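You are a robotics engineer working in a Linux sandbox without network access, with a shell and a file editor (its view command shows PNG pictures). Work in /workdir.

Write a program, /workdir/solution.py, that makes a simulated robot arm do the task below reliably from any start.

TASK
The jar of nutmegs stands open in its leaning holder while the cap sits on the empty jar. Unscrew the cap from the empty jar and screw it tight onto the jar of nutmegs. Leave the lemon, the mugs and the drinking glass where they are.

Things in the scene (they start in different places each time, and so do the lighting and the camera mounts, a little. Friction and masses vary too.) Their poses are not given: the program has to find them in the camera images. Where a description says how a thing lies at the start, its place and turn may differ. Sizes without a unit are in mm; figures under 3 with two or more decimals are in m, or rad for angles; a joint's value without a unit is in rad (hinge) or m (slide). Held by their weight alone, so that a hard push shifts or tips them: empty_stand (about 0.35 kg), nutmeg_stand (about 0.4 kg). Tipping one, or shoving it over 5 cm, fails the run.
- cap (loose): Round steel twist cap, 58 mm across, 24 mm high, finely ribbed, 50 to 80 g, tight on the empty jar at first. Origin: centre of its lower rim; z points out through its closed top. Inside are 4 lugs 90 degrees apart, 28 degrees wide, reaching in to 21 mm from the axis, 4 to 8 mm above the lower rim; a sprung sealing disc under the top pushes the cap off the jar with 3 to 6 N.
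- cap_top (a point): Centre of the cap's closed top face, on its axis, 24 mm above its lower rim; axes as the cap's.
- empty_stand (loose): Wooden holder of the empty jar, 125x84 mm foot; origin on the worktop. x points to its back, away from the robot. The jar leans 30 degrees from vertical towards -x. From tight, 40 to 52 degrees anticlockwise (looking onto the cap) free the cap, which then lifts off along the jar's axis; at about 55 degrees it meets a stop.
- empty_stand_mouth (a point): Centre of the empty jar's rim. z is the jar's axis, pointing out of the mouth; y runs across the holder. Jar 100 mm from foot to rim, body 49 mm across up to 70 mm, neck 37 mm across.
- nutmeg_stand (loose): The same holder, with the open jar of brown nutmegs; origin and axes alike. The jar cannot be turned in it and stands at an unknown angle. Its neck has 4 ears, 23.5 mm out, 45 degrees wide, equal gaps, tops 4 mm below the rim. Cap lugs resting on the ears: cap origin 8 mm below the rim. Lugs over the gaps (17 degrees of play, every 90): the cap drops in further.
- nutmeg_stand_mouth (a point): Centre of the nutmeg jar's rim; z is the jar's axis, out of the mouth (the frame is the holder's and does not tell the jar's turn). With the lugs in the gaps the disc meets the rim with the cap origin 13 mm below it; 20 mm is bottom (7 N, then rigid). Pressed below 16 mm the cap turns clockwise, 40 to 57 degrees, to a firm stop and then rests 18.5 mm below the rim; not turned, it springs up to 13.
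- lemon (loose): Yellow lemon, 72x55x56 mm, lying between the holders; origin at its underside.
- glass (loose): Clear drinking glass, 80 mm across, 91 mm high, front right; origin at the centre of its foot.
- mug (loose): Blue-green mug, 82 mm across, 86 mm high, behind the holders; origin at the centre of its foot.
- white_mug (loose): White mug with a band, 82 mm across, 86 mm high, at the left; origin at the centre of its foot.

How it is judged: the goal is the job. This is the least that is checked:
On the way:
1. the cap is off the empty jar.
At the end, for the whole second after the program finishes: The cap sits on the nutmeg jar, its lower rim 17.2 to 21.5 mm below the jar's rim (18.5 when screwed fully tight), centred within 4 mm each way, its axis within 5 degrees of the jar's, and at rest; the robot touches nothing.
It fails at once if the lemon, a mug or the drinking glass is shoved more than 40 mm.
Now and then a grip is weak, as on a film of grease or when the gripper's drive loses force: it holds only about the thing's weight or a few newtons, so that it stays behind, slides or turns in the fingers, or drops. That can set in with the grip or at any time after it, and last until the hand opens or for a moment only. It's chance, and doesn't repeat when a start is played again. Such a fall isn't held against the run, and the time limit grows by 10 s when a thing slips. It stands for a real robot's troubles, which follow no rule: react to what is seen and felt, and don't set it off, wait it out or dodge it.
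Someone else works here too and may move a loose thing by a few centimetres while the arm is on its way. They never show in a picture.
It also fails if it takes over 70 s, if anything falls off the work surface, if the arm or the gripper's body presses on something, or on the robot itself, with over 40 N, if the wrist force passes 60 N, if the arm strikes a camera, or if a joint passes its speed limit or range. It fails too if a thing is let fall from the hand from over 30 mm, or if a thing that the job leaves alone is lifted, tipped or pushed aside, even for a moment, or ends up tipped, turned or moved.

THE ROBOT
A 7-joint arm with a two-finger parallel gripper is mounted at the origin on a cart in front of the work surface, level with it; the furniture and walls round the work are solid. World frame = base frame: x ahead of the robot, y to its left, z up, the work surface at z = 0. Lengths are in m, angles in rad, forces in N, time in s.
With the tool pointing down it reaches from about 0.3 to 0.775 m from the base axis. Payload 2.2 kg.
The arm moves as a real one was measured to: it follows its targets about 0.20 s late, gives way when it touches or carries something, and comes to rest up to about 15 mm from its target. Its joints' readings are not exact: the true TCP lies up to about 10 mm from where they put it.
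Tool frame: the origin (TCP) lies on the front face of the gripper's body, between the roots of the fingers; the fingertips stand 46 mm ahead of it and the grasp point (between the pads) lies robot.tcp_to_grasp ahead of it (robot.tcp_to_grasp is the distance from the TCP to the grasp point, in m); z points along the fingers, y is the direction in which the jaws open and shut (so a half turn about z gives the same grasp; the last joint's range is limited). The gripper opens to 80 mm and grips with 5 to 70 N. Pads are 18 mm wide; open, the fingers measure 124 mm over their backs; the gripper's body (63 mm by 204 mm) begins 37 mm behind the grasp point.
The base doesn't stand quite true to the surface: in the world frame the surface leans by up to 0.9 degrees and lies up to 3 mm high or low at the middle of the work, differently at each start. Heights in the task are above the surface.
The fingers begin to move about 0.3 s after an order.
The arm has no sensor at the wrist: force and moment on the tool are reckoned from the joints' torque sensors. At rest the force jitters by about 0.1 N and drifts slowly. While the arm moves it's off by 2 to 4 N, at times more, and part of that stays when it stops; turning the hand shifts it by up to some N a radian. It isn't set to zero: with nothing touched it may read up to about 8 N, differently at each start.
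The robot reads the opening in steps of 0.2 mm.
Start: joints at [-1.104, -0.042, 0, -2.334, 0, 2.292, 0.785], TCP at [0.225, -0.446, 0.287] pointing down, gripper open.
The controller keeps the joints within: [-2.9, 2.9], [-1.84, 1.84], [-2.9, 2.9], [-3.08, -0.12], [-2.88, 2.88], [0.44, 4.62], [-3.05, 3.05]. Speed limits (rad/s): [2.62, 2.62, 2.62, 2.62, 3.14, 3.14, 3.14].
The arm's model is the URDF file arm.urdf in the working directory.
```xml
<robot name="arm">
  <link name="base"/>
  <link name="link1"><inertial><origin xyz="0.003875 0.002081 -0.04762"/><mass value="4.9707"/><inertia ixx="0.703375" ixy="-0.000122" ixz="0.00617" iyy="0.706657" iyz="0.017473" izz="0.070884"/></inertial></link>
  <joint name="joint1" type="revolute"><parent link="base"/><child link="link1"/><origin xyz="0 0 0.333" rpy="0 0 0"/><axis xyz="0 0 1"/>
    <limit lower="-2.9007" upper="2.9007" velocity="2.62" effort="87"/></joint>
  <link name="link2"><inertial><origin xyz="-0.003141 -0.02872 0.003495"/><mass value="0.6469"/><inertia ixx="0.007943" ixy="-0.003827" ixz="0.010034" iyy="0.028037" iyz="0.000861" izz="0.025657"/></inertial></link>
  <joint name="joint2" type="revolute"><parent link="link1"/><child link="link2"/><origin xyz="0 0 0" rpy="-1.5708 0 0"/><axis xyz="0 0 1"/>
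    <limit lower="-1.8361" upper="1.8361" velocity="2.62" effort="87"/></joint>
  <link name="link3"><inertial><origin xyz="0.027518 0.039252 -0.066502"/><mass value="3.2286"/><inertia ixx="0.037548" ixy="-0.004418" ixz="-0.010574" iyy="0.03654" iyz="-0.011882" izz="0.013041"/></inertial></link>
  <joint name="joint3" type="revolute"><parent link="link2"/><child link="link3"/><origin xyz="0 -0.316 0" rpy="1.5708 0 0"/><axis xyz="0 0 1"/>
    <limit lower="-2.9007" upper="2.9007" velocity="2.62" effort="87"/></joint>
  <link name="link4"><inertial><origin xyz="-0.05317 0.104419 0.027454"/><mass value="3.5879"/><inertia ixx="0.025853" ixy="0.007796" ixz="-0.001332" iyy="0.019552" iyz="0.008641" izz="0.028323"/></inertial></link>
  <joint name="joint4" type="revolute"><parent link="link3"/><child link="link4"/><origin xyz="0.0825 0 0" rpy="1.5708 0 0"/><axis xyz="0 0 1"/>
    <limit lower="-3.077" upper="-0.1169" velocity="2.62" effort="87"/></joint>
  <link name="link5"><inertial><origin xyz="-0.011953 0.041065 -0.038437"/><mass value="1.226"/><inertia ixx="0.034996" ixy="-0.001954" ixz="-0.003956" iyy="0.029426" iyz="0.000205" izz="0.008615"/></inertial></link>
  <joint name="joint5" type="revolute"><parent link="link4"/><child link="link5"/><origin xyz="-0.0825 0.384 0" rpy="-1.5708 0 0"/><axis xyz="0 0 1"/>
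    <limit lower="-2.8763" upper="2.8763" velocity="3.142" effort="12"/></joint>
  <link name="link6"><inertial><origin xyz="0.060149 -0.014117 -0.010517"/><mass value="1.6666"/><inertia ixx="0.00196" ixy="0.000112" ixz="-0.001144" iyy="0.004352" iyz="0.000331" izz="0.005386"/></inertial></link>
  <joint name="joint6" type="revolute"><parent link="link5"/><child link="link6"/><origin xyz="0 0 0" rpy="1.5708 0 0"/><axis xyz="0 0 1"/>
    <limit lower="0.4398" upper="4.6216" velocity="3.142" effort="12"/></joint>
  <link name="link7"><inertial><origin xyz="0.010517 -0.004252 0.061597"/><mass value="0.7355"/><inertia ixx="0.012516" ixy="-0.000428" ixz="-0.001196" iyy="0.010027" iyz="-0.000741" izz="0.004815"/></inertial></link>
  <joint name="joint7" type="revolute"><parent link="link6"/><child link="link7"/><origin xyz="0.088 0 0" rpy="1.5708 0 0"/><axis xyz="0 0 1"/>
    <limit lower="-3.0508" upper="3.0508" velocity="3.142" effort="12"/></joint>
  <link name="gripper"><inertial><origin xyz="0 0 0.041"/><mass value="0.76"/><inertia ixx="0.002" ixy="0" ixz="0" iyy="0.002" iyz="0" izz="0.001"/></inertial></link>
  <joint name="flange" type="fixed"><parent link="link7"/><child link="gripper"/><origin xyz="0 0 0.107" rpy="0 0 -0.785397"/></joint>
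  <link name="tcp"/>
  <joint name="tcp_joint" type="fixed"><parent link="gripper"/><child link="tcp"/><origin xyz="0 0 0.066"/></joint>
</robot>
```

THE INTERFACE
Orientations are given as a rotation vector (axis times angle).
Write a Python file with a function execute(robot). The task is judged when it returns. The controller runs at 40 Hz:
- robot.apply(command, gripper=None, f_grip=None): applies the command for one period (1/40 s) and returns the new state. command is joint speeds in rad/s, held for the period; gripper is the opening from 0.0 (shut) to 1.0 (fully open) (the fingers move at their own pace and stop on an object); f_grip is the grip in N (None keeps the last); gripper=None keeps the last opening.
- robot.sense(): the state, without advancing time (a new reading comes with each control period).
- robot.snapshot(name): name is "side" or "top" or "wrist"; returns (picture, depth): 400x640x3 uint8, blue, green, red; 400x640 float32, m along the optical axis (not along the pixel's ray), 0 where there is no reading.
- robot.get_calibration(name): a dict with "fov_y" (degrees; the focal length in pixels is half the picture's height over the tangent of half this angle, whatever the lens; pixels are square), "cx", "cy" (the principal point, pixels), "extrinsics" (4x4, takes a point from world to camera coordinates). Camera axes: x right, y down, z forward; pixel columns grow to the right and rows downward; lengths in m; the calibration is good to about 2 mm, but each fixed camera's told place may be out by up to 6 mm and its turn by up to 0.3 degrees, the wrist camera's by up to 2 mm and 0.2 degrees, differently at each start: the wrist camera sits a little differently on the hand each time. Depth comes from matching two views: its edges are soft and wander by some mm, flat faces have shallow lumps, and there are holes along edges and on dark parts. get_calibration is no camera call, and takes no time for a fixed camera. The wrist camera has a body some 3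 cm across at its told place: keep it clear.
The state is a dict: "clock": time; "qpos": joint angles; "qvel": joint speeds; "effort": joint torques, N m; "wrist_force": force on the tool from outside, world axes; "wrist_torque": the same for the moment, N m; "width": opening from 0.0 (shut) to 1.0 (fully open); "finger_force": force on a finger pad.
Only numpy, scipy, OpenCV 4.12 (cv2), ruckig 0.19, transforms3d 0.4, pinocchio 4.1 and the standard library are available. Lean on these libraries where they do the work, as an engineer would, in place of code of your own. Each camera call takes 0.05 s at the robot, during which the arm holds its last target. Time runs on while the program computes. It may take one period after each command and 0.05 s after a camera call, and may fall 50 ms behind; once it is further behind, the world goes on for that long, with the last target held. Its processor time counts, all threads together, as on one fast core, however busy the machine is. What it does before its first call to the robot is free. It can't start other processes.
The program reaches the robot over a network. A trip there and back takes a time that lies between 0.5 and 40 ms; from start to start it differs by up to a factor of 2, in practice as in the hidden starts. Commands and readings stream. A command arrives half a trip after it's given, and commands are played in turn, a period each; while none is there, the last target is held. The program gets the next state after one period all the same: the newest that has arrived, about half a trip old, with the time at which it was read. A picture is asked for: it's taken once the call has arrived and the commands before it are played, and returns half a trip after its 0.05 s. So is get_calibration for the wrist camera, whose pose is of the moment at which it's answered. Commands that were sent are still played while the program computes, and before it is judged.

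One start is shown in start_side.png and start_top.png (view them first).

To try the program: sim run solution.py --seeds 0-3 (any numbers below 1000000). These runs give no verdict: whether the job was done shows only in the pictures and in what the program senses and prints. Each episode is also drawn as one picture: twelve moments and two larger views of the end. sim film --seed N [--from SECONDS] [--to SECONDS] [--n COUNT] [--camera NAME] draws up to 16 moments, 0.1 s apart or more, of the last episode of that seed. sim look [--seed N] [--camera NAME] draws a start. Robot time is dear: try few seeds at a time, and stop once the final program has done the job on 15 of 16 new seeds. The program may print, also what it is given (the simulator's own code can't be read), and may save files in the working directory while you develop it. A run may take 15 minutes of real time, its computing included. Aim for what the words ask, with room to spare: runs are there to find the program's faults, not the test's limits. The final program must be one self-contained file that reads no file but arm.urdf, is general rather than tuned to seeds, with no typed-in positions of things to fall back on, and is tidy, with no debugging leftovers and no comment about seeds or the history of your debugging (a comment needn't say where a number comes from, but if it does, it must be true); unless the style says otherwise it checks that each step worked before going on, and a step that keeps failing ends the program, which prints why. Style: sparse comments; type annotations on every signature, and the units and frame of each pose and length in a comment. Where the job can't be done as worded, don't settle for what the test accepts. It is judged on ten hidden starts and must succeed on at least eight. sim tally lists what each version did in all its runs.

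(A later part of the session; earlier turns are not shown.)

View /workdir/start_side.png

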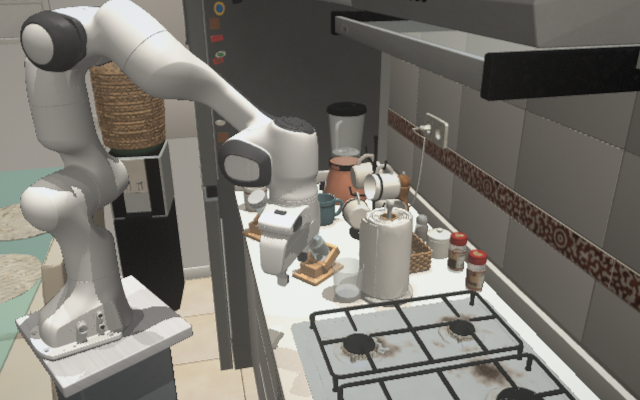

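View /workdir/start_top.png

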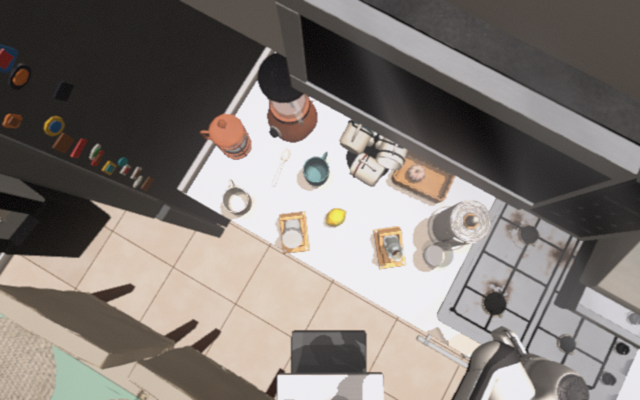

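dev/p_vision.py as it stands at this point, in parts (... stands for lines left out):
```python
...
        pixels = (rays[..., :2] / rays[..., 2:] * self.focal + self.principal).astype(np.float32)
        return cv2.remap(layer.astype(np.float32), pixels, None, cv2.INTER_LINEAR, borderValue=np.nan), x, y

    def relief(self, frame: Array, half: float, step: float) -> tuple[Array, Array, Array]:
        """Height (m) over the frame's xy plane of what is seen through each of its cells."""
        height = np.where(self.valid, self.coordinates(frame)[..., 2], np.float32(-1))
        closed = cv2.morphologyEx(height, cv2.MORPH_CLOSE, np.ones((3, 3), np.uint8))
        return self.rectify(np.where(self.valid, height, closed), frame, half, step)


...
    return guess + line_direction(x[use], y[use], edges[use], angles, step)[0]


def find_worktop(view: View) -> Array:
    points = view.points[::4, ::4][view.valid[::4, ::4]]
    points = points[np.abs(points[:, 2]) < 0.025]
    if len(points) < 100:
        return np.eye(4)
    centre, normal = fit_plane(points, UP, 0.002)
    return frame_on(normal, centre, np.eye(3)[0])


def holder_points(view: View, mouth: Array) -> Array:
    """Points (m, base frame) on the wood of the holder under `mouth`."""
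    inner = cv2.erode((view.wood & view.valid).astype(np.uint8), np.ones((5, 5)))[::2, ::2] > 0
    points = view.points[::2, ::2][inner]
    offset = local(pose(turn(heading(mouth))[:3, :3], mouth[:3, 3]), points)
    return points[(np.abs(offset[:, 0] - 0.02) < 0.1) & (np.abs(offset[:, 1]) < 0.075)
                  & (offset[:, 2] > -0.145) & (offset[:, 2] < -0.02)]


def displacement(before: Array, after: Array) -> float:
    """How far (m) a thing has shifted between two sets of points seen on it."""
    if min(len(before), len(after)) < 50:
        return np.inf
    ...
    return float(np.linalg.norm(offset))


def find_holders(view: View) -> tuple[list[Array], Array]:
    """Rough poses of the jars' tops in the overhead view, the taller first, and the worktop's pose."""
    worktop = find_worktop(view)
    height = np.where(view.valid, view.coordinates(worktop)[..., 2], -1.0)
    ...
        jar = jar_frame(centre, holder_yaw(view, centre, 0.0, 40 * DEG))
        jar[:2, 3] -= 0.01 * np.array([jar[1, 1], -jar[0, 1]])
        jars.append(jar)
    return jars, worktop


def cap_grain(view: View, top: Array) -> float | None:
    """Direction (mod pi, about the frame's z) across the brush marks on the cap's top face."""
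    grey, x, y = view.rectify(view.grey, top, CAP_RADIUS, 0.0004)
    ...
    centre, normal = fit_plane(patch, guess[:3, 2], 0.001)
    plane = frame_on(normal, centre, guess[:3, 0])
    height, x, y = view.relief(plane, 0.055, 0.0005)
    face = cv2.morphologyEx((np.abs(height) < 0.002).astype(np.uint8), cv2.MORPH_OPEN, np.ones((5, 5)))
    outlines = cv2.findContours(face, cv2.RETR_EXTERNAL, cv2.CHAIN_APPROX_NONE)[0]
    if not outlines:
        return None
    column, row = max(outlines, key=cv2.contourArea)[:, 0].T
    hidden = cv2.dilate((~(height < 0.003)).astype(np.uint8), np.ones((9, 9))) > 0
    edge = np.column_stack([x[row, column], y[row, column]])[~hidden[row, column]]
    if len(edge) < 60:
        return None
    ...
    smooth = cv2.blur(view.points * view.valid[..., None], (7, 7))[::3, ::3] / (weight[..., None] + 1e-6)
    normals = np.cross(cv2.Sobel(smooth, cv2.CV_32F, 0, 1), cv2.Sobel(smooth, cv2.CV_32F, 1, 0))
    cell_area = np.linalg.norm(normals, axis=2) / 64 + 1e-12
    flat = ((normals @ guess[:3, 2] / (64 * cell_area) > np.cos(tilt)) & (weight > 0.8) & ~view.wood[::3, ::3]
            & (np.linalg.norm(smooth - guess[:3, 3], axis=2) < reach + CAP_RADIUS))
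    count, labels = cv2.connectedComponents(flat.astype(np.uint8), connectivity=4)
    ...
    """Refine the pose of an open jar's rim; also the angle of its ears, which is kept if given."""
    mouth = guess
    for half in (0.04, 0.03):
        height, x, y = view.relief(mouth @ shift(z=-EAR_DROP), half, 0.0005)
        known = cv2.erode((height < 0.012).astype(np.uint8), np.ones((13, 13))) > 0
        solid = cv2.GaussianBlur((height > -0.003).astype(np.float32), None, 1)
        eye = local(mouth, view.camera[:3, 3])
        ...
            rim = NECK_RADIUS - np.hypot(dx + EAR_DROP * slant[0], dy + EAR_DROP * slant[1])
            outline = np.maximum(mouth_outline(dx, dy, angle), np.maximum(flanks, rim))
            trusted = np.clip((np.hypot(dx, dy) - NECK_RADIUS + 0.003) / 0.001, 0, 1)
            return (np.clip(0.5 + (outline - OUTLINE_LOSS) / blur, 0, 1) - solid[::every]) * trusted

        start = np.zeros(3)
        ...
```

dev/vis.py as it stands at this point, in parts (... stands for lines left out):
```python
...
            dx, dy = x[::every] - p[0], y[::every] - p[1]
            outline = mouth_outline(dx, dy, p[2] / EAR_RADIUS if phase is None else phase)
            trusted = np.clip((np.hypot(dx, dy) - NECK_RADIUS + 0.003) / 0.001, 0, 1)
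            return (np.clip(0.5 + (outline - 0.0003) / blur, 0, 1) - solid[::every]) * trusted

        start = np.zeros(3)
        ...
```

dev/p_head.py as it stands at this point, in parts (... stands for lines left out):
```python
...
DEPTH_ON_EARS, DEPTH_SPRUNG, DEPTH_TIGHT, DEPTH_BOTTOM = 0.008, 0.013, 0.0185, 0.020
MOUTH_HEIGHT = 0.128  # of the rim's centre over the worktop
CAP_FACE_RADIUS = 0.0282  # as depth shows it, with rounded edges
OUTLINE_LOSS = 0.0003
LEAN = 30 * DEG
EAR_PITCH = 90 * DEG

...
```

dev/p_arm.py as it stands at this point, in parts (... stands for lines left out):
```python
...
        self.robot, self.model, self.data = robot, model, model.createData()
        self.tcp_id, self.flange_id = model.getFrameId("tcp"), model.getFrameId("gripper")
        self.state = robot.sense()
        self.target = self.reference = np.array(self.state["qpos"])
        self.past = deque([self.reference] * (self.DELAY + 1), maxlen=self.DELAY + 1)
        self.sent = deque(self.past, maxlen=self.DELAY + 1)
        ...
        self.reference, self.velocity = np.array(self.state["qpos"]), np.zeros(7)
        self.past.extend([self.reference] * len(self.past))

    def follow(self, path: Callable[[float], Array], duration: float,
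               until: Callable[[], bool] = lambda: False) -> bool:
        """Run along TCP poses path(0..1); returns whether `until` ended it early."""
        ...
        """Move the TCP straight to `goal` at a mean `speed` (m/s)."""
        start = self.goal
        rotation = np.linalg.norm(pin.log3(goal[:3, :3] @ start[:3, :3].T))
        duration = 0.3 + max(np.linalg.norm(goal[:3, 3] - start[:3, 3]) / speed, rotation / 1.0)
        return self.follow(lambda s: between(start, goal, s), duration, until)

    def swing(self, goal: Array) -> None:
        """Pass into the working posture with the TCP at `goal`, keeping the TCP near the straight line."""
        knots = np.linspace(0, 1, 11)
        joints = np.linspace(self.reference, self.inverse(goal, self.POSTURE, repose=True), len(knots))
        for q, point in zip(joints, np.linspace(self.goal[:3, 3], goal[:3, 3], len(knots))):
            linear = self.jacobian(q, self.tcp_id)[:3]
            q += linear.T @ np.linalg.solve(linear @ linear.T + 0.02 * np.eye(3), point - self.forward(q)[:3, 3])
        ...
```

```bash
cd /workdir; python3 dev/t4.py data/r_23506048.pkl 2>&1 | tail -9; python3 dev/pl.py data/r_23506048.pkl 14 22
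python3 - <<'E'
s=open('dev/p_vision.py').read()
s=s.replace('''        closed = cv2.morphologyEx(height, cv2.MORPH_CLOSE, np.ones((3, 3), np.uint8))
''','''        closed = cv2.morphologyEx(height, cv2.MORPH_CLOSE, np.ones((fill, fill), np.uint8))
''').replace('''    def relief(self, frame: Array, half: float, step: float) -> tuple[Array, Array, Array]:
        """Height (m) over the frame's xy plane of what is seen through each of its cells."""''','''    def relief(self, frame: Array, half: float, step: float, fill: int = 15) -> tuple[Array, Array, Array]:
        """Height (m) over the frame's xy plane of what is seen through each cell, with holes under `fill` px closed."""''')
s=s.replace("half, 0.0005)\n        known","half, 0.0005, 3)\n        known")
s=s.replace("(weight > 0.8)","(weight > 0.4)")
s=s.replace('''    face = cv2.morphologyEx((np.abs(height) < 0.002).astype(np.uint8), cv2.MORPH_OPEN, np.ones((5, 5)))
''','''    face = cv2.medianBlur((np.abs(height) < 0.002).astype(np.uint8), 7)
''')
s=s.replace('''    hidden = cv2.dilate((~(height < 0.003)).astype(np.uint8), np.ones((9, 9))) > 0
''','''    hidden = cv2.dilate(cv2.medianBlur((~(height < 0.003)).astype(np.uint8), 3), np.ones((13, 13))) > 0
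''')
a=s.index('def find_worktop'); b=s.index('def holder_points')
s=s[:a]+'''def find_worktop(view: View) -> Array:
    """Pose of the nearly level plane close to z = 0 that most of the view agrees on."""
    points = view.points[::6, ::6][view.valid[::6, ::6]].astype(float)
    points = points[np.abs(points[:, 2]) < 0.025]
    if len(points) < 100:
        return np.eye(4)
    tolerance = 0.004 * np.median(np.linalg.norm(points - view.camera[:3, 3], axis=1))
    rows = np.column_stack([points[:, :2], np.ones(len(points))])
    picks = np.random.default_rng(0).integers(len(points), size=(150, 3))
    planes = (np.linalg.pinv(rows[picks]) @ points[picks, 2:])[..., 0]
    agree = (np.abs(planes @ rows.T - points[:, 2]) < tolerance) & (np.hypot(*planes[:, :2].T) < 4 * DEG)[:, None]
    plane = planes[agree.sum(axis=1).argmax()]
    for _ in range(4):
        use = np.abs(rows @ plane - points[:, 2]) < 1.5 * tolerance
        plane = np.linalg.lstsq(rows[use], points[use, 2], rcond=None)[0]
    normal = np.r_[-plane[:2], 1.0]
    return frame_on(normal / np.linalg.norm(normal), plane[2] * UP, np.eye(3)[0])


'''+s[b:]
s=s.replace('''def cap_grain''','''def find_fallen_cap(view: View, before: View) -> list[Array]:
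    """Places (m, base frame) where something low and not of wood lies that did not in the view `before`."""
    worktop = find_worktop(view)
    height, earlier = (cv2.medianBlur(np.where(v.valid, v.coordinates(worktop)[..., 2], np.float32(0)), 5)
                       for v in (view, before))
    new = (height > 0.01) & (height < 0.065) & (np.abs(height - earlier) > 0.01) & (view.points[..., 2] > -0.02)
    new &= cv2.cvtColor(view.image, cv2.COLOR_BGR2HSV)[..., 1] < 70
    share = cv2.blur((new & view.valid).astype(np.float32), (13, 13))
    places = []
    while share.max() > 0.45 and len(places) < 3:
        row, column = np.unravel_index(share.argmax(), share.shape)
        window = np.s_[max(0, row - 14):row + 15, max(0, column - 14):column + 15]
        places.append(np.median(view.points[window][(new & view.valid)[window]], axis=0).astype(float))
        share[window] = 0
    return places


def cap_grain''')
s=s.replace("(outline - OUTLINE_LOSS)","(outline - 0.0003)")
open('dev/p_vision.py','w').write(s)
s=open('dev/p_head.py').read().replace("OUTLINE_LOSS = 0.0003\n","");open('dev/p_head.py','w').write(s)

s=open('dev/p_arm.py').read()
a=s.index('    def swing'); b=s.index('        for q, point in zip')
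s=s[:a]+'''    def solve(self, goal: Array) -> Array:
        """Joints of the working posture for the TCP pose `goal`."""
        return self.inverse(goal, self.POSTURE, repose=True)

    def swing(self, end: Array) -> None:
        """Move to the joints `end`, keeping the TCP near the straight line."""
        knots, goal = np.linspace(0, 1, 11), self.forward(end)
        joints = np.linspace(self.reference, end, len(knots))
'''+s[b:]
s=s.replace("self.target = self.reference = np","self.home = self.target = self.reference = np")
open('dev/p_arm.py','w').write(s)
E
cat > dev/p_task.py <<'E'
FLIP = np.diag([1.0, -1.0, -1.0, 1.0])  # the tool's frame in that of a jar it points into
FREE_TURN = 46.5 * DEG  # from tight to the middle of the gaps
STOP_ANGLE = -3.5 * DEG  # of the lugs from the ears' middles when the cap is at its stop
STOP_TORQUE = 0.13  # N m
DEPTH_IN_GAPS = DEPTH_ON_EARS + 0.003  # m
# Heights (m) of the TCP over the cap's top face, along its axis.
SURVEY_HEIGHT, HOVER_HEIGHT, GRIP_HEIGHT = 0.115, 0.07, 0.025
TRAVEL_HEIGHT = 0.24  # m, z of the TCP in the base frame
# Places of the held cap from which to see a jar's mouth: depth (m), and offset (m) towards the camera's side.
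FAR_VIEWS, NEAR_VIEW = ((-0.07, -0.035), (-0.11, -0.06), (-0.14, -0.03)), (-0.03, -0.025)
# Lower and upper corners (m) from the TCP, z back up the tool: body, body while viewing, camera, fingers.
HAND_BOXES = np.array([[[-0.032, -0.102, 0.0], [0.032, 0.102, 0.2]],
                       [[-0.067, -0.102, 0.045], [0.032, 0.102, 0.2]],
                       [[0.0, -0.025, 0.025], [0.095, 0.025, 0.2]],
                       [[-0.012, -0.062, -0.046], [0.012, 0.062, 0.0]]])
ROLLS = np.arange(-180, 181, 5) * DEG
MAX_SETBACKS = 8

Step = Callable[[], Any]


def over(frame: Array, height: float, roll: float) -> Array:
    """TCP pose on the frame's z, `height` (m) out and pointing in."""
    return frame @ turn(roll) @ shift(z=height) @ FLIP


def distance(a: Array, b: Array) -> float:
    return float(np.linalg.norm(a[:3, 3] - b[:3, 3]))


def along(frame: Array, length: float) -> Array:
    """Base-frame translation by `length` (m) along the frame's z."""
    return shift(*frame[:3, 2] * length)


def find_obstacles(view: View) -> Array:
    """Points (m, base frame) that fill the space under whatever the overhead view shows standing."""
    height = np.where(view.valid, view.coordinates(find_worktop(view))[..., 2], np.float32(0))
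    points = view.points[(height > 0.025) & (height < 0.35) & (np.abs(cv2.medianBlur(height, 5) - height) < 0.02)]
    size = np.array([0.006, 0.006, 0.015])
    cells = np.unique(np.round(points / size).astype(int), axis=0)
    cells = np.vstack([cells - [0, 0, k] for k in range(24)])
    cells = cells[cells[:, 2] > 0]
    return cells[np.unique(cells @ [1 << 20, 1 << 10, 1], return_index=True)[1]] * size


class Job:
    """What is known of the scene, and the steps of the job. Each step returns the one that follows."""

    def __init__(self, arm: Arm) -> None:
        self.arm = arm
        self.view = self.overview = arm.look("top")
        jars = find_holders(self.overview)
        if len(jars) < 2:
            raise Failure("the two holders were not found")
        self.empty, self.nutmeg = jars  # poses of the jars' mouths
        self.obstacles = find_obstacles(self.overview)
        self.held = FLIP @ shift(z=-GRIP_HEIGHT)  # pose of the cap's top in the tool frame
        self.grain = 0.0  # angle of the brush marks in `held`
        self.tight_grain = 0.0  # angle of the brush marks on the empty jar at the start
        self.tight_height: float | None = None  # m: of the cap's top over the worktop at the start
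        self.lugs: float | None = None  # angle of the lugs from the brush marks
        self.ears = 0.0  # angle of the ears on the nutmeg jar
        self.extra_turn = 0.0  # added to FREE_TURN once the cap has been found caught
        self.resume: Step = self.approach  # where to go on after a setback

    def run(self) -> None:
        step: Step | None = self.approach
        setbacks = 0
        while step is not None:
            try:
                step = step()
            except Setback as setback:
                setbacks += 1
                print(f"{self.arm.state['clock']:.1f} s: {setback}")
                if setbacks == MAX_SETBACKS:
                    raise Failure(f"too many setbacks, the last: {setback}") from setback
                step = self.resume

    # Choosing the hand's roll

    def roll_on(self, frame: Array) -> float:
        return angle_about(frame, self.arm.goal[:3, 0])

    def room(self, frame: Array) -> Array:
        """Clearance (m, at most 0.025) of the hand at each of ROLLS while it grips a cap at `frame`."""
        points = local(frame @ shift(z=GRIP_HEIGHT), self.obstacles)
        radius = np.hypot(points[:, 0], points[:, 1])
        points = points[(radius > 0.045) & (radius < 0.15) & (points[:, 2] > -0.07)]
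        room = np.full(len(ROLLS), 0.025)
        for index, roll in enumerate(ROLLS if len(points) else []):
            turned = (points @ turn(roll)[:3, :3])[:, None]
            outside = np.maximum(HAND_BOXES[:, 0] - turned, turned - HAND_BOXES[:, 1])
            gap = np.linalg.norm(np.maximum(outside, 0), axis=2) + np.minimum(outside.max(axis=2), 0)
            room[index] = min(room[index], gap.min())
        room[np.abs(self.arm.solve(over(frame, GRIP_HEIGHT, 0.0))[6] - ROLLS) > 2.6] = -1.0
        return room

    def choose_roll(self, frame: Array, sweep: float, start: float | None = None, options: Array = ROLLS) -> float:
        """The roll over `frame` with the most room to reach it from `start` and then turn by `sweep`."""
        room = self.room(frame)

        def merit(roll: float) -> float:
            ends = [roll, roll + sweep, roll if start is None else start]
            least = np.interp(np.linspace(min(ends), max(ends), 30), ROLLS, room, -1, -1).min()
            return least - 0.004 * np.abs(ends[:2]).max()

        return float(max(options, key=merit))

    # Seeing the cap

    def see_cap(self, guess: Array, reach: float = 0.08, tilt: float = 35 * DEG) -> tuple[Array, float] | None:
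        """Pose of the cap's top, with x as in `guess`, and the angle of the brush marks in it."""
        for _ in range(3):
            self.view = self.arm.look()
            top = find_cap(self.view, guess, reach, tilt)
            grain = None if top is None else cap_grain(self.view, top)
            if grain is not None:
                return top, grain
        return None if top is None else (top, self.grain + angle_about(top, self.arm.tcp[:3, 0]))

    def cap_on(self, jar: Array) -> tuple[Array, float, float]:
        """See the cap at a jar: the pose of its top, its depth (m) and the angle of its brush marks."""
        seen = self.see_cap(jar)
        if seen is None:
            self.resume = self.search
            raise Setback("the cap is not on the jar")
        top = frame_on(seen[0][:3, 2], seen[0][:3, 3], jar[:3, 0])
        height = local(find_worktop(self.view), top[:3, 3])[2]
        if self.tight_height is None:
            self.tight_height = height
        depth = DEPTH_TIGHT - (height - self.tight_height) / np.cos(LEAN)
        top = upright(top) if depth > DEPTH_IN_GAPS else top
        return top, depth, seen[1] + angle_about(top, seen[0][:3, 0])

    def check_hold(self) -> bool:
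        """Measure the cap in the hand anew; True if it has not slipped."""
        expected = self.arm.tcp @ self.held
        seen = self.see_cap(expected, 0.03, 40 * DEG) if self.arm.width > 0.04 else None
        if seen is None:
            if self.arm.width > 0.04 and np.nanmedian(self.view.relief(expected, 0.018, 0.001)[0]) > -0.02:
                return False
            self.resume = self.search
            raise Setback("the cap has left the hand")
        held = np.linalg.inv(self.arm.tcp) @ seen[0]
        firm = (distance(held, self.held) < 0.0015 and held[:3, 2] @ self.held[:3, 2] > np.cos(4 * DEG)
                and abs(wrap(seen[1] - self.grain, np.pi)) < 2.5 * DEG)
        self.held, self.grain = held, seen[1]
        return firm

    def see_mouth(self, jar: Array) -> tuple[Array, float]:
        """Look past the held cap at an open jar: the pose of its mouth and the angle of its ears."""
        arm, roll = self.arm, self.roll_on(jar)
        for depth, aside in FAR_VIEWS:
            arm.line(self.carrying(jar, depth, roll, aside), 0.12)
            arm.settle(0.002)
            self.check_hold()
            found = find_mouth(self.view, jar, arm.tcp @ self.held @ shift(z=-CAP_HEIGHT - 0.008))
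            if found is not None:
                return found
        raise Setback("the jar's mouth was not found")

    # Handling the cap

    def carrying(self, jar: Array, depth: float, roll: float, aside: float = 0.0) -> Array:
        """TCP pose that has the held cap at `depth` (m) on `jar`, `aside` (m) towards the camera's side."""
        return jar @ turn(roll) @ shift(aside, 0.0, CAP_HEIGHT - depth) @ np.linalg.inv(self.held)

    def depth_on(self, jar: Array) -> float:
        return CAP_HEIGHT - local(jar, (self.arm.tcp @ self.held)[:3, 3])[2]

    def cap_roll(self, jar: Array) -> float:
        return angle_about(jar, (self.arm.tcp @ self.held)[:3, 0])

    def turning(self) -> Callable[[float], Array]:
        """TCP poses that turn the held cap about its own axis from where it is now."""
        cap, tool = self.arm.goal @ self.held, np.linalg.inv(self.held)
        return lambda angle: cap @ turn(angle) @ tool

    def turn_left(self, grain: float) -> float:
        """Clockwise turn to the stop for a cap whose brush marks lie at `grain` on the nutmeg jar."""
        return (grain + self.lugs - self.ears - STOP_ANGLE + 15 * DEG) % EAR_PITCH - 15 * DEG

    def guarded(self, goal: Array, speed: float) -> bool:
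        """Move in along the tool's axis; False if something was met on the way."""
        arm, resting = self.arm, self.arm.force
        return not arm.line(goal, speed, lambda: (resting - arm.force) @ goal[:3, 2] > 6.0)

    def grasp(self, top: Array, roll: float, height: float = GRIP_HEIGHT) -> Array:
        """Close on the cap whose top is near `top`; returns that pose as last seen."""
        arm = self.arm
        for _ in range(4):
            arm.line(over(top, HOVER_HEIGHT, roll))
            arm.settle(0.002)
            seen = self.see_cap(top)
            if seen is None:
                self.resume = self.search
                raise Setback("the cap is not where it was")
            top, moved = seen[0], distance(seen[0], top)
            if moved > 0.008:
                continue
            if self.guarded(over(top, height, roll), 0.06):
                arm.settle()
                seen = self.see_cap(top)
                if seen is not None and distance(seen[0], top) < 0.004:
                    break
            self.withdraw()
        else:
            raise Setback("the hand could not be brought round the cap")
        self.held, self.grain = np.linalg.inv(arm.tcp) @ seen[0] @ turn(roll), seen[1] - roll
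        arm.touching, arm.opening = True, 0.0
        arm.hold(2.0, lambda: arm.width < 2 * CAP_RADIUS + 0.002)
        arm.hold(0.2)
        arm.relax()
        if abs(arm.width - 2 * CAP_RADIUS) > 0.005:
            self.release()
            raise Setback("the fingers did not close on the cap")
        self.check_hold()
        return seen[0]

    def withdraw(self) -> None:
        self.arm.relax()
        self.arm.line(self.arm.goal @ shift(z=GRIP_HEIGHT - HOVER_HEIGHT))
        self.arm.touching = False
        self.arm.settle(0.002)

    def open_hand(self) -> None:
        self.arm.relax()
        self.arm.press(np.zeros(3), 0.15)
        self.arm.opening = 1.0
        if not self.arm.hold(2.5, lambda: self.arm.width > 0.076):
            raise Failure("the hand does not open")

    def release(self) -> None:
        self.open_hand()
        self.withdraw()

    def set_down(self, jar: Array) -> None:
        """Let go of a cap that may not be locked, with its disc unloaded: loaded, it throws the cap off."""
        arm = self.arm
        arm.relax()
        arm.press(-1.5 * jar[:3, 2], 0.15)
        arm.line(along(jar, self.depth_on(jar) - DEPTH_SPRUNG + 0.001) @ arm.goal, 0.015)
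        arm.hold(0.25)
        DBG('set down',self.depth_on(jar)*1e3)
        self.release()

    def back_off(self) -> None:
        """Take the cap clear of the nutmeg jar for another try."""
        arm = self.arm
        arm.relax()
        arm.press(np.zeros(3), 0.1)
        arm.line(along(self.nutmeg, self.depth_on(self.nutmeg) + 0.05) @ arm.goal, 0.06)
        arm.touching = False
        self.resume = self.align

    def rise(self) -> None:
        self.arm.line(shift(z=max(0.0, TRAVEL_HEIGHT - self.arm.goal[2, 3])) @ self.arm.goal, 0.15)

    def survey(self, jar: Array) -> None:
        self.arm.swing(self.arm.solve(over(jar, SURVEY_HEIGHT, self.choose_roll(jar, FREE_TURN))))
        self.arm.settle(0.003)

    # The steps

    def approach(self) -> Step:
        for _ in range(2):
            self.survey(self.empty)
            if self.see_cap(self.empty) is not None:
                top, _, self.tight_grain = self.cap_on(self.empty)
                self.empty = top @ shift(z=DEPTH_TIGHT - CAP_HEIGHT)
                self.nutmeg[2, 3] = self.empty[2, 3]
                DBG('first',self.empty[:3,3]*1e3,self.tight_height*1e3,'grain',self.tight_grain/DEG,'yaw',heading(self.empty)/DEG)
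                return self.unscrew
            self.empty, self.nutmeg = self.nutmeg, self.empty
        raise Failure("no cap was seen on either jar")

    def unscrew(self) -> Step:
        arm, self.resume = self.arm, self.unscrew
        top, depth, grain = self.cap_on(self.empty)
        if depth < DEPTH_IN_GAPS:
            return lambda: self.retrieve(top)
        wanted = self.tight_grain + FREE_TURN + self.extra_turn
        locked = depth > DEPTH_SPRUNG + 0.002
        roll = self.choose_roll(top, locked * wrap(wanted - grain, np.pi), self.roll_on(top))
        jar = self.empty = upright(self.grasp(top, roll)) @ shift(z=depth - CAP_HEIGHT)
        DBG('gripped',self.held[:3,3]*1e3,self.grain/DEG,'roll',roll/DEG,'need',wrap(wanted - grain, np.pi)/DEG,'depth',depth*1e3,'yaw',heading(jar)/DEG,'room',np.interp(roll+np.array([0,.4,.8]),ROLLS,self.room(top))*1e3)
        if locked:
            yaw = holder_yaw(self.view, jar[:3, 3], heading(jar), 10 * DEG)
            needed = wrap(wanted - self.grain - self.cap_roll(jar), np.pi)
            arm.press(-2.0 * (jar[:3, 2] + UP), 0.2)
            turned = self.turning()
            arm.follow(lambda s: turned(s * needed), 0.5 + abs(needed) / 0.6)
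            arm.hold(0.15)
            firm = self.check_hold()
            dragged = holder_yaw(self.view, jar[:3, 3], yaw, 40 * DEG) - yaw
            DBG('turned',firm,self.held[:3,3]*1e3,self.grain/DEG,'dragged',dragged/DEG)
            if not firm or abs(dragged) > 5 * DEG:
                self.set_down(jar)
                raise Setback("the holder turned with the cap" if firm else "the cap slipped while being unscrewed")
        holder = holder_points(self.view, jar)
        arm.relax()
        arm.press(np.zeros(3), 0.1)
        seated = arm.goal
        arm.line(along(jar, self.depth_on(jar) - 0.005) @ seated, 0.03)
        arm.hold(0.15)
        firm = self.check_hold()
        lifted = displacement(holder, holder_points(self.view, jar))
        DBG('lift',firm,self.held[:3,3]*1e3,'holder',lifted*1e3,'depth',self.depth_on(jar)*1e3)
        if lifted > 0.005:
            arm.line(seated, 0.03)
            arm.hold(0.15)
            self.set_down(jar)
            self.extra_turn = 5 * DEG if self.extra_turn <= 0 else -5 * DEG
            raise Setback("the cap was still caught on the jar")
        if not firm:
            self.set_down(jar)
            raise Setback("the cap slipped while being lifted")
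        arm.line(along(jar, 0.02) @ arm.goal)
        arm.touching = False
        return self.carry

    def carry(self) -> Step:
        arm, self.resume = self.arm, self.carry
        if self.lugs is None:
            self.empty, ears = self.see_mouth(self.empty)
            self.lugs = ears + EAR_PITCH / 2 - (self.tight_grain + FREE_TURN + self.extra_turn)
            DBG('empty ears',ears/DEG,'lugs',wrap(self.lugs,EAR_PITCH)/DEG)
        elif arm.goal[2, 3] < TRAVEL_HEIGHT - 0.03:
            self.rise()
        roll = self.choose_roll(self.nutmeg, -FREE_TURN - 10 * DEG)
        depth, aside = FAR_VIEWS[0]
        arm.swing(arm.solve(self.carrying(self.nutmeg, depth, roll, aside)))
        return self.align

    def align(self) -> Step:
        arm, self.resume = self.arm, self.align
        jar, self.ears = self.see_mouth(self.nutmeg)
        self.nutmeg = jar

        def to_gaps(roll: float) -> float:
            return roll + wrap(self.ears + EAR_PITCH / 2 - self.lugs - self.grain - roll, EAR_PITCH)

        options = to_gaps(0.0) + np.arange(-1, 3) * EAR_PITCH
        roll = self.choose_roll(jar, -FREE_TURN - 10 * DEG, self.roll_on(jar), options)
        DBG('nutmeg',jar[:3,3]*1e3,heading(jar)/DEG,'ears',self.ears/DEG,'roll',roll/DEG,'room',np.interp(roll-np.array([0,.3,.6,.9]),ROLLS,self.room(jar))*1e3)
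        arm.line(self.carrying(jar, NEAR_VIEW[0], roll, NEAR_VIEW[1]))
        arm.settle(0.001)
        self.check_hold()
        found = fit_mouth(self.view, jar, self.ears)
        DBG('near',found and local(jar,found[0][:3,3])*1e3)
        if found is not None and distance(found[0], jar) < 0.006:
            jar = self.nutmeg = found[0]
            holder = holder_points(self.view, jar)
            for _ in range(2):
                arm.line(self.carrying(jar, -0.008, to_gaps(roll)), 0.08)
                arm.settle()
                if self.check_hold():
                    break
            if displacement(holder, holder_points(self.view, jar)) < 0.004:
                return self.insert
        self.back_off()
        raise Setback("the nutmeg jar has moved")

    def insert(self) -> Step:
        arm, jar = self.arm, self.nutmeg
        roll, holder = self.cap_roll(jar), holder_points(self.view, jar)

        def in_gaps() -> bool:
            return self.depth_on(jar) > DEPTH_IN_GAPS

        def feeling(s: float) -> Array:
            circle = 0.003 * np.sin(np.pi * s) * np.array([np.cos(20 * s), np.sin(20 * s)])
            return self.carrying(jar @ shift(*circle), DEPTH_SPRUNG, roll + 16 * DEG * np.sin(2 * np.pi * s))

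        arm.touching = True
        self.guarded(self.carrying(jar, DEPTH_SPRUNG, roll), 0.03)
        arm.hold(0.1)
        firm = self.check_hold()
        still = displacement(holder, holder_points(self.view, jar)) < 0.005
        DBG('inserted',firm,still,self.depth_on(jar)*1e3,local(jar,(arm.tcp@self.held)[:3,3])*1e3)
        if still and not in_gaps():
            arm.press(-1.5 * jar[:3, 2], 0.2)
            arm.follow(feeling, 4.0, in_gaps)
            arm.hold(0.1)
            firm = self.check_hold() and firm
            DBG('searched',self.depth_on(jar)*1e3,local(jar,(arm.tcp@self.held)[:3,3])*1e3,(self.cap_roll(jar)-roll)/DEG)
            if in_gaps():
                left = self.turn_left(self.cap_roll(jar) + self.grain)
                self.ears += left - np.clip(left, 40 * DEG, 57 * DEG)
        if still and not firm and self.depth_on(jar) > DEPTH_ON_EARS - 0.002:
            self.resume = self.inspect
            self.set_down(jar)
            raise Setback("the cap slipped while being put on")
        if not (still and in_gaps()):
            self.back_off()
            raise Setback("the cap did not go onto the jar")
        return self.tighten

    def tighten(self) -> Step:
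        arm, jar, self.resume = self.arm, self.nutmeg, self.inspect
        arm.relax()
        start, rest = arm.goal, DEPTH_BOTTOM - self.depth_on(jar)
        for fraction in smooth_ramp(0.8, arm.DT):
            arm.push = -4.0 * fraction * (jar[:3, 2] + UP)  # partly downwards, so that the holder does not slide
            arm.step(arm.inverse(along(jar, -rest * fraction) @ start, arm.reference))
        arm.hold(0.2)
        firm = self.check_hold()
        depth = self.depth_on(jar)
        DBG('pressed',firm,depth*1e3,local(jar,(arm.tcp@self.held)[:3,3])*1e3,self.held[:3,3]*1e3)
        if depth > DEPTH_BOTTOM + 0.005:
            self.back_off()
            raise Setback("the cap missed the jar")
        if not firm or depth < DEPTH_TIGHT - 0.0015:
            self.set_down(jar)
            raise Setback("the cap could not be pressed home" if firm else "the cap slipped while being pressed")

        left, turned = self.turn_left(self.cap_roll(jar) + self.grain), self.turning()
        angle = max(0.0, left - 7 * DEG)
        arm.follow(lambda s: turned(-s * angle), 0.4 + angle / 0.6)
        while angle < left + 6 * DEG and not (angle > left + DEG and arm.twist > STOP_TORQUE):
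            angle += 7 * DEG * arm.DT
            arm.step(arm.inverse(turned(-angle), arm.reference))
        DBG('left',left/DEG,'turned',angle/DEG,'twist',arm.twist*100)
        arm.hold(0.1)
        if not self.check_hold():
            self.set_down(jar)
            raise Setback("the cap slipped while being tightened")
        self.release()
        return self.inspect

    def inspect(self) -> Step | None:
        """Finish if the cap sits tight on the nutmeg jar, else take hold of it again."""
        self.resume = self.inspect
        top, depth, grain = self.cap_on(self.nutmeg)
        if depth < DEPTH_IN_GAPS or self.lugs is None:
            return lambda: self.retrieve(top)
        left = self.turn_left(grain)
        DBG('inspect',depth*1e3,left/DEG,heading(top)/DEG,top[:3,3]*1e3)
        if depth > DEPTH_TIGHT - 0.002 and left < 6 * DEG:
            print(f"The cap is tight on the nutmeg jar, {depth * 1000:.1f} mm down.")
            return None
        roll = self.choose_roll(top, -left - 10 * DEG, self.roll_on(top))
        self.nutmeg = upright(self.grasp(top, roll)) @ shift(z=depth - CAP_HEIGHT)
        return self.tighten

    def search(self) -> Step:
        """Look for a lost cap on the nearer jar, then on the worktop, then on the other jar."""
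        arm, self.resume = self.arm, self.search
        self.open_hand()
        arm.line(arm.goal @ shift(z=-0.03))
        arm.touching = False
        near, far = sorted([(self.empty, self.unscrew), (self.nutmeg, self.inspect)],
                           key=lambda place: distance(place[0], arm.goal))
        arm.line(over(near[0], SURVEY_HEIGHT, self.roll_on(near[0])))
        arm.settle(0.003)
        if self.see_cap(near[0]) is not None:
            return near[1]
        arm.swing(arm.home)
        arm.hold(0.2)
        view = arm.look("top")
        self.obstacles = find_obstacles(view)
        for place in find_fallen_cap(view, self.overview):
            guess = shift(*place)
            arm.swing(arm.solve(over(guess, TRAVEL_HEIGHT - place[2], self.choose_roll(guess, 0.0))))
            arm.settle(0.003)
            seen = self.see_cap(guess, 0.05)
            DBG('fallen',place*1e3,seen and (seen[0][:3,3]*1e3,seen[0][:3,2]/DEG))
            if seen is not None and local(find_worktop(self.view), seen[0][:3, 3])[2] > CAP_HEIGHT - 0.004:
                return lambda: self.retrieve(seen[0])
        self.survey(far[0])
        if self.see_cap(far[0]) is not None:
            return far[1]
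        raise Failure("the cap is lost, or does not lie with its top up")

    def retrieve(self, top: Array) -> Step:
        """Pick up the cap where it lies loose, top up, at the pose `top`."""
        arm, self.resume = self.arm, self.search
        roll = self.choose_roll(top, 0.0)
        DBG('retrieve',roll/DEG,np.interp(roll, ROLLS, self.room(top))*1e3)
        if top[2, 3] < MOUTH_HEIGHT / 2 and np.interp(roll, ROLLS, self.room(top)) < 0.002:
            raise Failure("the fallen cap lies too close to other things to be gripped")
        arm.line(over(top, SURVEY_HEIGHT, roll))
        top = self.grasp(top, roll, GRIP_HEIGHT + 0.003)
        arm.line(along(top, 0.03) @ arm.goal, 0.06)
        arm.touching = False
        self.check_hold()
        self.rise()
        return self.carry


def execute(robot: Any) -> None:
    cv2.setNumThreads(1)
    model = pin.buildModelFromUrdf("arm.urdf")
    try:
        Job(Arm(robot, model)).run()
    except Failure as failure:
        print(f"Stopped: {failure}")
E
python3 - <<'E'
s=open('dev/p_arm.py').read()
s=s.replace('''    def follow(self''','''    def press(self, force: Array, duration: float) -> None:
        """Ramp the tool's push to `force` (N, base frame)."""
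        for self.push in np.linspace(self.push, force, round(duration / self.DT)):
            self.step(self.reference)

    def follow(self''').replace("for self.push in np.linspace(self.push, force, round(duration / self.DT)):\n","for push in np.linspace(self.push, force, round(duration / self.DT)):\n            self.push = push\n")
s=s.replace('''        duration = 0.3 + max(np.linalg.norm(goal[:3, 3] - start[:3, 3]) / speed, rotation / 1.0)
        return self.follow(lambda s: between(start, goal, s), duration, until)''','''        duration = max(np.linalg.norm(goal[:3, 3] - start[:3, 3]) / speed, rotation / 1.0)
        return self.follow(lambda s: between(start, goal, s), duration + min(0.3, 4 * np.sqrt(duration)), until)''')
open('dev/p_arm.py','w').write(s)
s=open('dev/p_vision.py').read()
s=s.replace("def find_holders(view: View) -> tuple[list[Array], Array]:","def find_holders(view: View) -> list[Array]:").replace(", the taller first, and the worktop's pose.",", the taller first.").replace("return jars, worktop","return jars")
open('dev/p_vision.py','w').write(s)
E
sh dev/build.sh; cp dev/exp.py dev/exp2.py; python3 dev/t7.py data/r_23468523.pkl data/r_23534512.pkl data/r_23494334.pkl data/r_23393022.pkl
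```

View /workdir/pics/b.png

```text
10.6 [  0.75   0.97 -24.34] 25.9
12.1 [  0.47   0.95 -24.53] 18.0
13.9 [  0.4    0.97 -24.53] 18.0
14.9 [  0.44   1.   -24.54] 18.0
15.9 [  0.45   0.97 -24.56] 18.0
18.1 [  0.76   1.05 -21.81] 17.6
none
none
none
data/r_23468523.pkl
  3.0 cap [583.2 146.9 140.3] over top 132.3 tilt 30.1 yaw 8.8 holder 9.0 grain 1.1 None
  3.1 cap [583.1 146.7 140.2] over top 132.2 tilt 30.1 yaw 8.8 holder 9.0 grain 1.1 None
  4.0 cap [582.9 146.6 140.1] over top 132.3 tilt 29.9 yaw 8.7 holder 8.9 grain 1.5 None
  5.3 cap [582.9 147.2 139.9] over top 132.4 tilt 30.0 yaw 8.8 holder 9.0 grain 1.5 None
  6.1 cap [582.8 146.7 139.8] over top 132.4 tilt 29.9 yaw 8.6 holder 9.3 grain 1.5 None
  7.8 cap [582.8 146.7 139.8] over top 132.3 tilt 30.0 yaw 8.7 holder 8.8 grain 1.5 None
data/r_23534512.pkl
  3.1 cap [620.5  52.1 138.2] over top 133.3 tilt 30.1 yaw -14.1 holder -13.7 grain 2.2 None
  3.1 cap [620.4  51.8 138.1] over top 133.3 tilt 30.0 yaw -14.0 holder -13.6 grain 1.9 None
  4.0 cap [620.   52.5 138. ] over top 133.4 tilt 30.1 yaw -14.0 holder -13.6 grain 1.9 None
  5.3 cap [620.   52.6 138.3] over top 133.6 tilt 30.1 yaw -14.0 holder -13.7 grain 1.9 None
  6.2 cap [619.3  51.3 138.2] over top 133.6 tilt 30.0 yaw -13.7 holder -13.4 grain 1.9 None
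  8.5 cap [619.2  51.8 138.3] over top 133.4 tilt 30.0 yaw -13.7 holder -13.3 grain 48.8 None
  9.7 cap [612.4  53.3 149.1] over top 144.2 tilt 30.1 yaw -13.8 holder -13.3 grain 48.4 None
 11.1 cap [552.8  55.6 184.7] over top 179.5 tilt 30.0 yaw -14.2 holder -13.3 grain 48.8 ('mouth', array([625.7,  49.8, 133. ]), '127.8', '-21.4')
 13.4 cap [ 431.  -228.1  183.4] over top 179.7 tilt 30.6 yaw -7.2 holder -7.7 grain 62.2 None
 14.4 cap [ 411.3 -225.5  217.9] over top 214.5 tilt 30.7 yaw -7.0 holder 10.4 grain 62.2 None
 16.3 cap [ 444.8 -269.2  180.6] over top 176.7 tilt 30.1 yaw -9.0 holder -6.8 grain -46.1 ('mouth', array([ 469.3, -247.8,  130.8]), '127.6', '-26.8')
 17.4 cap [ 453.8 -244.9  158.7] over top 154.7 tilt 30.1 yaw -9.1 holder -7.4 grain -45.8 None
 19.6 cap [ 467.2 -246.9  134.3] over top 130.5 tilt 30.0 yaw -7.9 holder -7.6 grain -46.9 None
 22.4 cap [ 468.4 -245.7  134.6] over top 131.0 tilt 29.8 yaw -9.1 holder -9.5 grain 87.0 None
 24.1 cap [ 467.9 -247.8  135.7] over top 132.2 tilt 29.9 yaw -9.6 holder -9.6 grain 88.1 None
data/r_23494334.pkl
  2.9 cap [554.   13.2 136.7] over top 132.3 tilt 29.9 yaw 15.1 holder 15.8 grain 3.4 None
  2.9 cap [553.9  13.1 136.6] over top 132.3 tilt 29.9 yaw 15.1 holder 15.8 grain 3.4 None
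  3.9 cap [553.6  13.6 136.4] over top 132.3 tilt 30.0 yaw 15.3 holder 16.1 grain 3.0 None
  5.2 cap [554.1  14.2 136.5] over top 132.4 tilt 30.0 yaw 15.3 holder 15.6 grain 3.0 None
  6.1 cap [554.3  12.4 136.4] over top 132.4 tilt 29.8 yaw 15.6 holder 16.3 grain 3.4 None
  8.4 cap [553.9  12.2 136.3] over top 132.1 tilt 30.0 yaw 15.7 holder 16.2 grain 49.5 None
  9.5 cap [548.   10.6 147.3] over top 142.9 tilt 30.1 yaw 15.7 holder 16.6 grain 49.5 None
 11.1 cap [494.9 -15.1 184.4] over top 179.5 tilt 29.9 yaw 15.2 holder 16.5 grain 49.9 ('mouth', array([557.7,  13.1, 130.4]), '126.7', '-20.8')
 12.9 cap [ 508.6 -216.8  185.1] over top 179.7 tilt 31.0 yaw 7.2 holder 6.4 grain -6.4 ('mouth', array([ 544.3, -248.8,  132.4]), '126.6', '9.3')
 13.8 cap [ 499.5 -238.4  169.8] over top 164.2 tilt 30.0 yaw 6.4 holder 6.7 grain -9.8 ('mouth', array([ 544.2, -248.1,  131.8]), '126.6', '9.5')
 14.9 cap [ 528.8 -249.8  159.4] over top 153.9 tilt 30.0 yaw 6.3 holder 6.6 grain -10.1 None
 17.1 cap [ 541.8 -247.8  134.7] over top 129.7 tilt 30.0 yaw 6.3 holder 6.6 grain -10.1 None
 20.8 cap [ 542.5 -246.7  135. ] over top 130.2 tilt 30.2 yaw 4.0 holder 1.1 grain -61.5 None
 22.5 cap [ 541.9 -247.5  136.3] over top 131.5 tilt 29.9 yaw 1.2 holder 1.2 grain -58.5 None
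data/r_23393022.pkl
  3.9 cap [ 481.7 -209.   131.9] over top 132.0 tilt 30.0 yaw -5.1 holder -5.0 grain 1.1 None
  4.0 cap [ 482.  -207.9  132. ] over top 132.1 tilt 30.0 yaw -5.2 holder -5.0 grain 1.5 None
  5.0 cap [ 482.1 -208.   131.7] over top 132.0 tilt 30.0 yaw -5.2 holder -5.0 grain 1.5 None
  6.3 cap [ 482.8 -207.6  131.6] over top 132.1 tilt 30.1 yaw -5.2 holder -5.0 grain 1.1 None
  7.2 cap [ 482.4 -208.8  131.4] over top 132.0 tilt 30.0 yaw -5.1 holder -4.3 grain 0.8 None
  9.5 cap [ 481.8 -209.6  131.5] over top 132.1 tilt 30.0 yaw -5.0 holder -4.8 grain 47.2 None
 10.6 cap [ 474.9 -209.3  142.3] over top 142.8 tilt 29.9 yaw -5.2 holder -4.5 grain 46.5 None
 12.1 cap [ 416.8 -214.1  178.9] over top 179.6 tilt 30.1 yaw -5.3 holder -4.5 grain 46.9 ('mouth', array([ 485.9, -210.5,  125.2]), '126.4', '-21.9')
 14.5 cap [490.2 107.1 188.9] over top 184.4 tilt 29.3 yaw -11.3 holder -12.4 grain 56.3 ('mouth', array([565. , 105.3, 131.5]), '126.4', '-6.2')
 15.5 cap [517.8 100.8 166.8] over top 162.5 tilt 29.9 yaw -12.6 holder -12.1 grain 61.5 ('mouth', array([564.3, 105.5, 130.9]), '126.2', '-6.7')
 16.8 cap [548.1 108.8 158.2] over top 153.5 tilt 30.0 yaw -12.4 holder -12.0 grain 61.9 None
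 18.9 cap [562.3 106.1 133.7] over top 129.4 tilt 30.0 yaw -12.2 holder -11.9 grain 61.1 None
 23.1 cap [562.7 103.9 135.1] over top 131.0 tilt 30.9 yaw -13.6 holder -21.5 grain 7.5 None
 24.8 cap [563.2 104.9 136.4] over top 131.6 tilt 29.8 yaw -21.5 holder -21.4 grain 16.9 None
```

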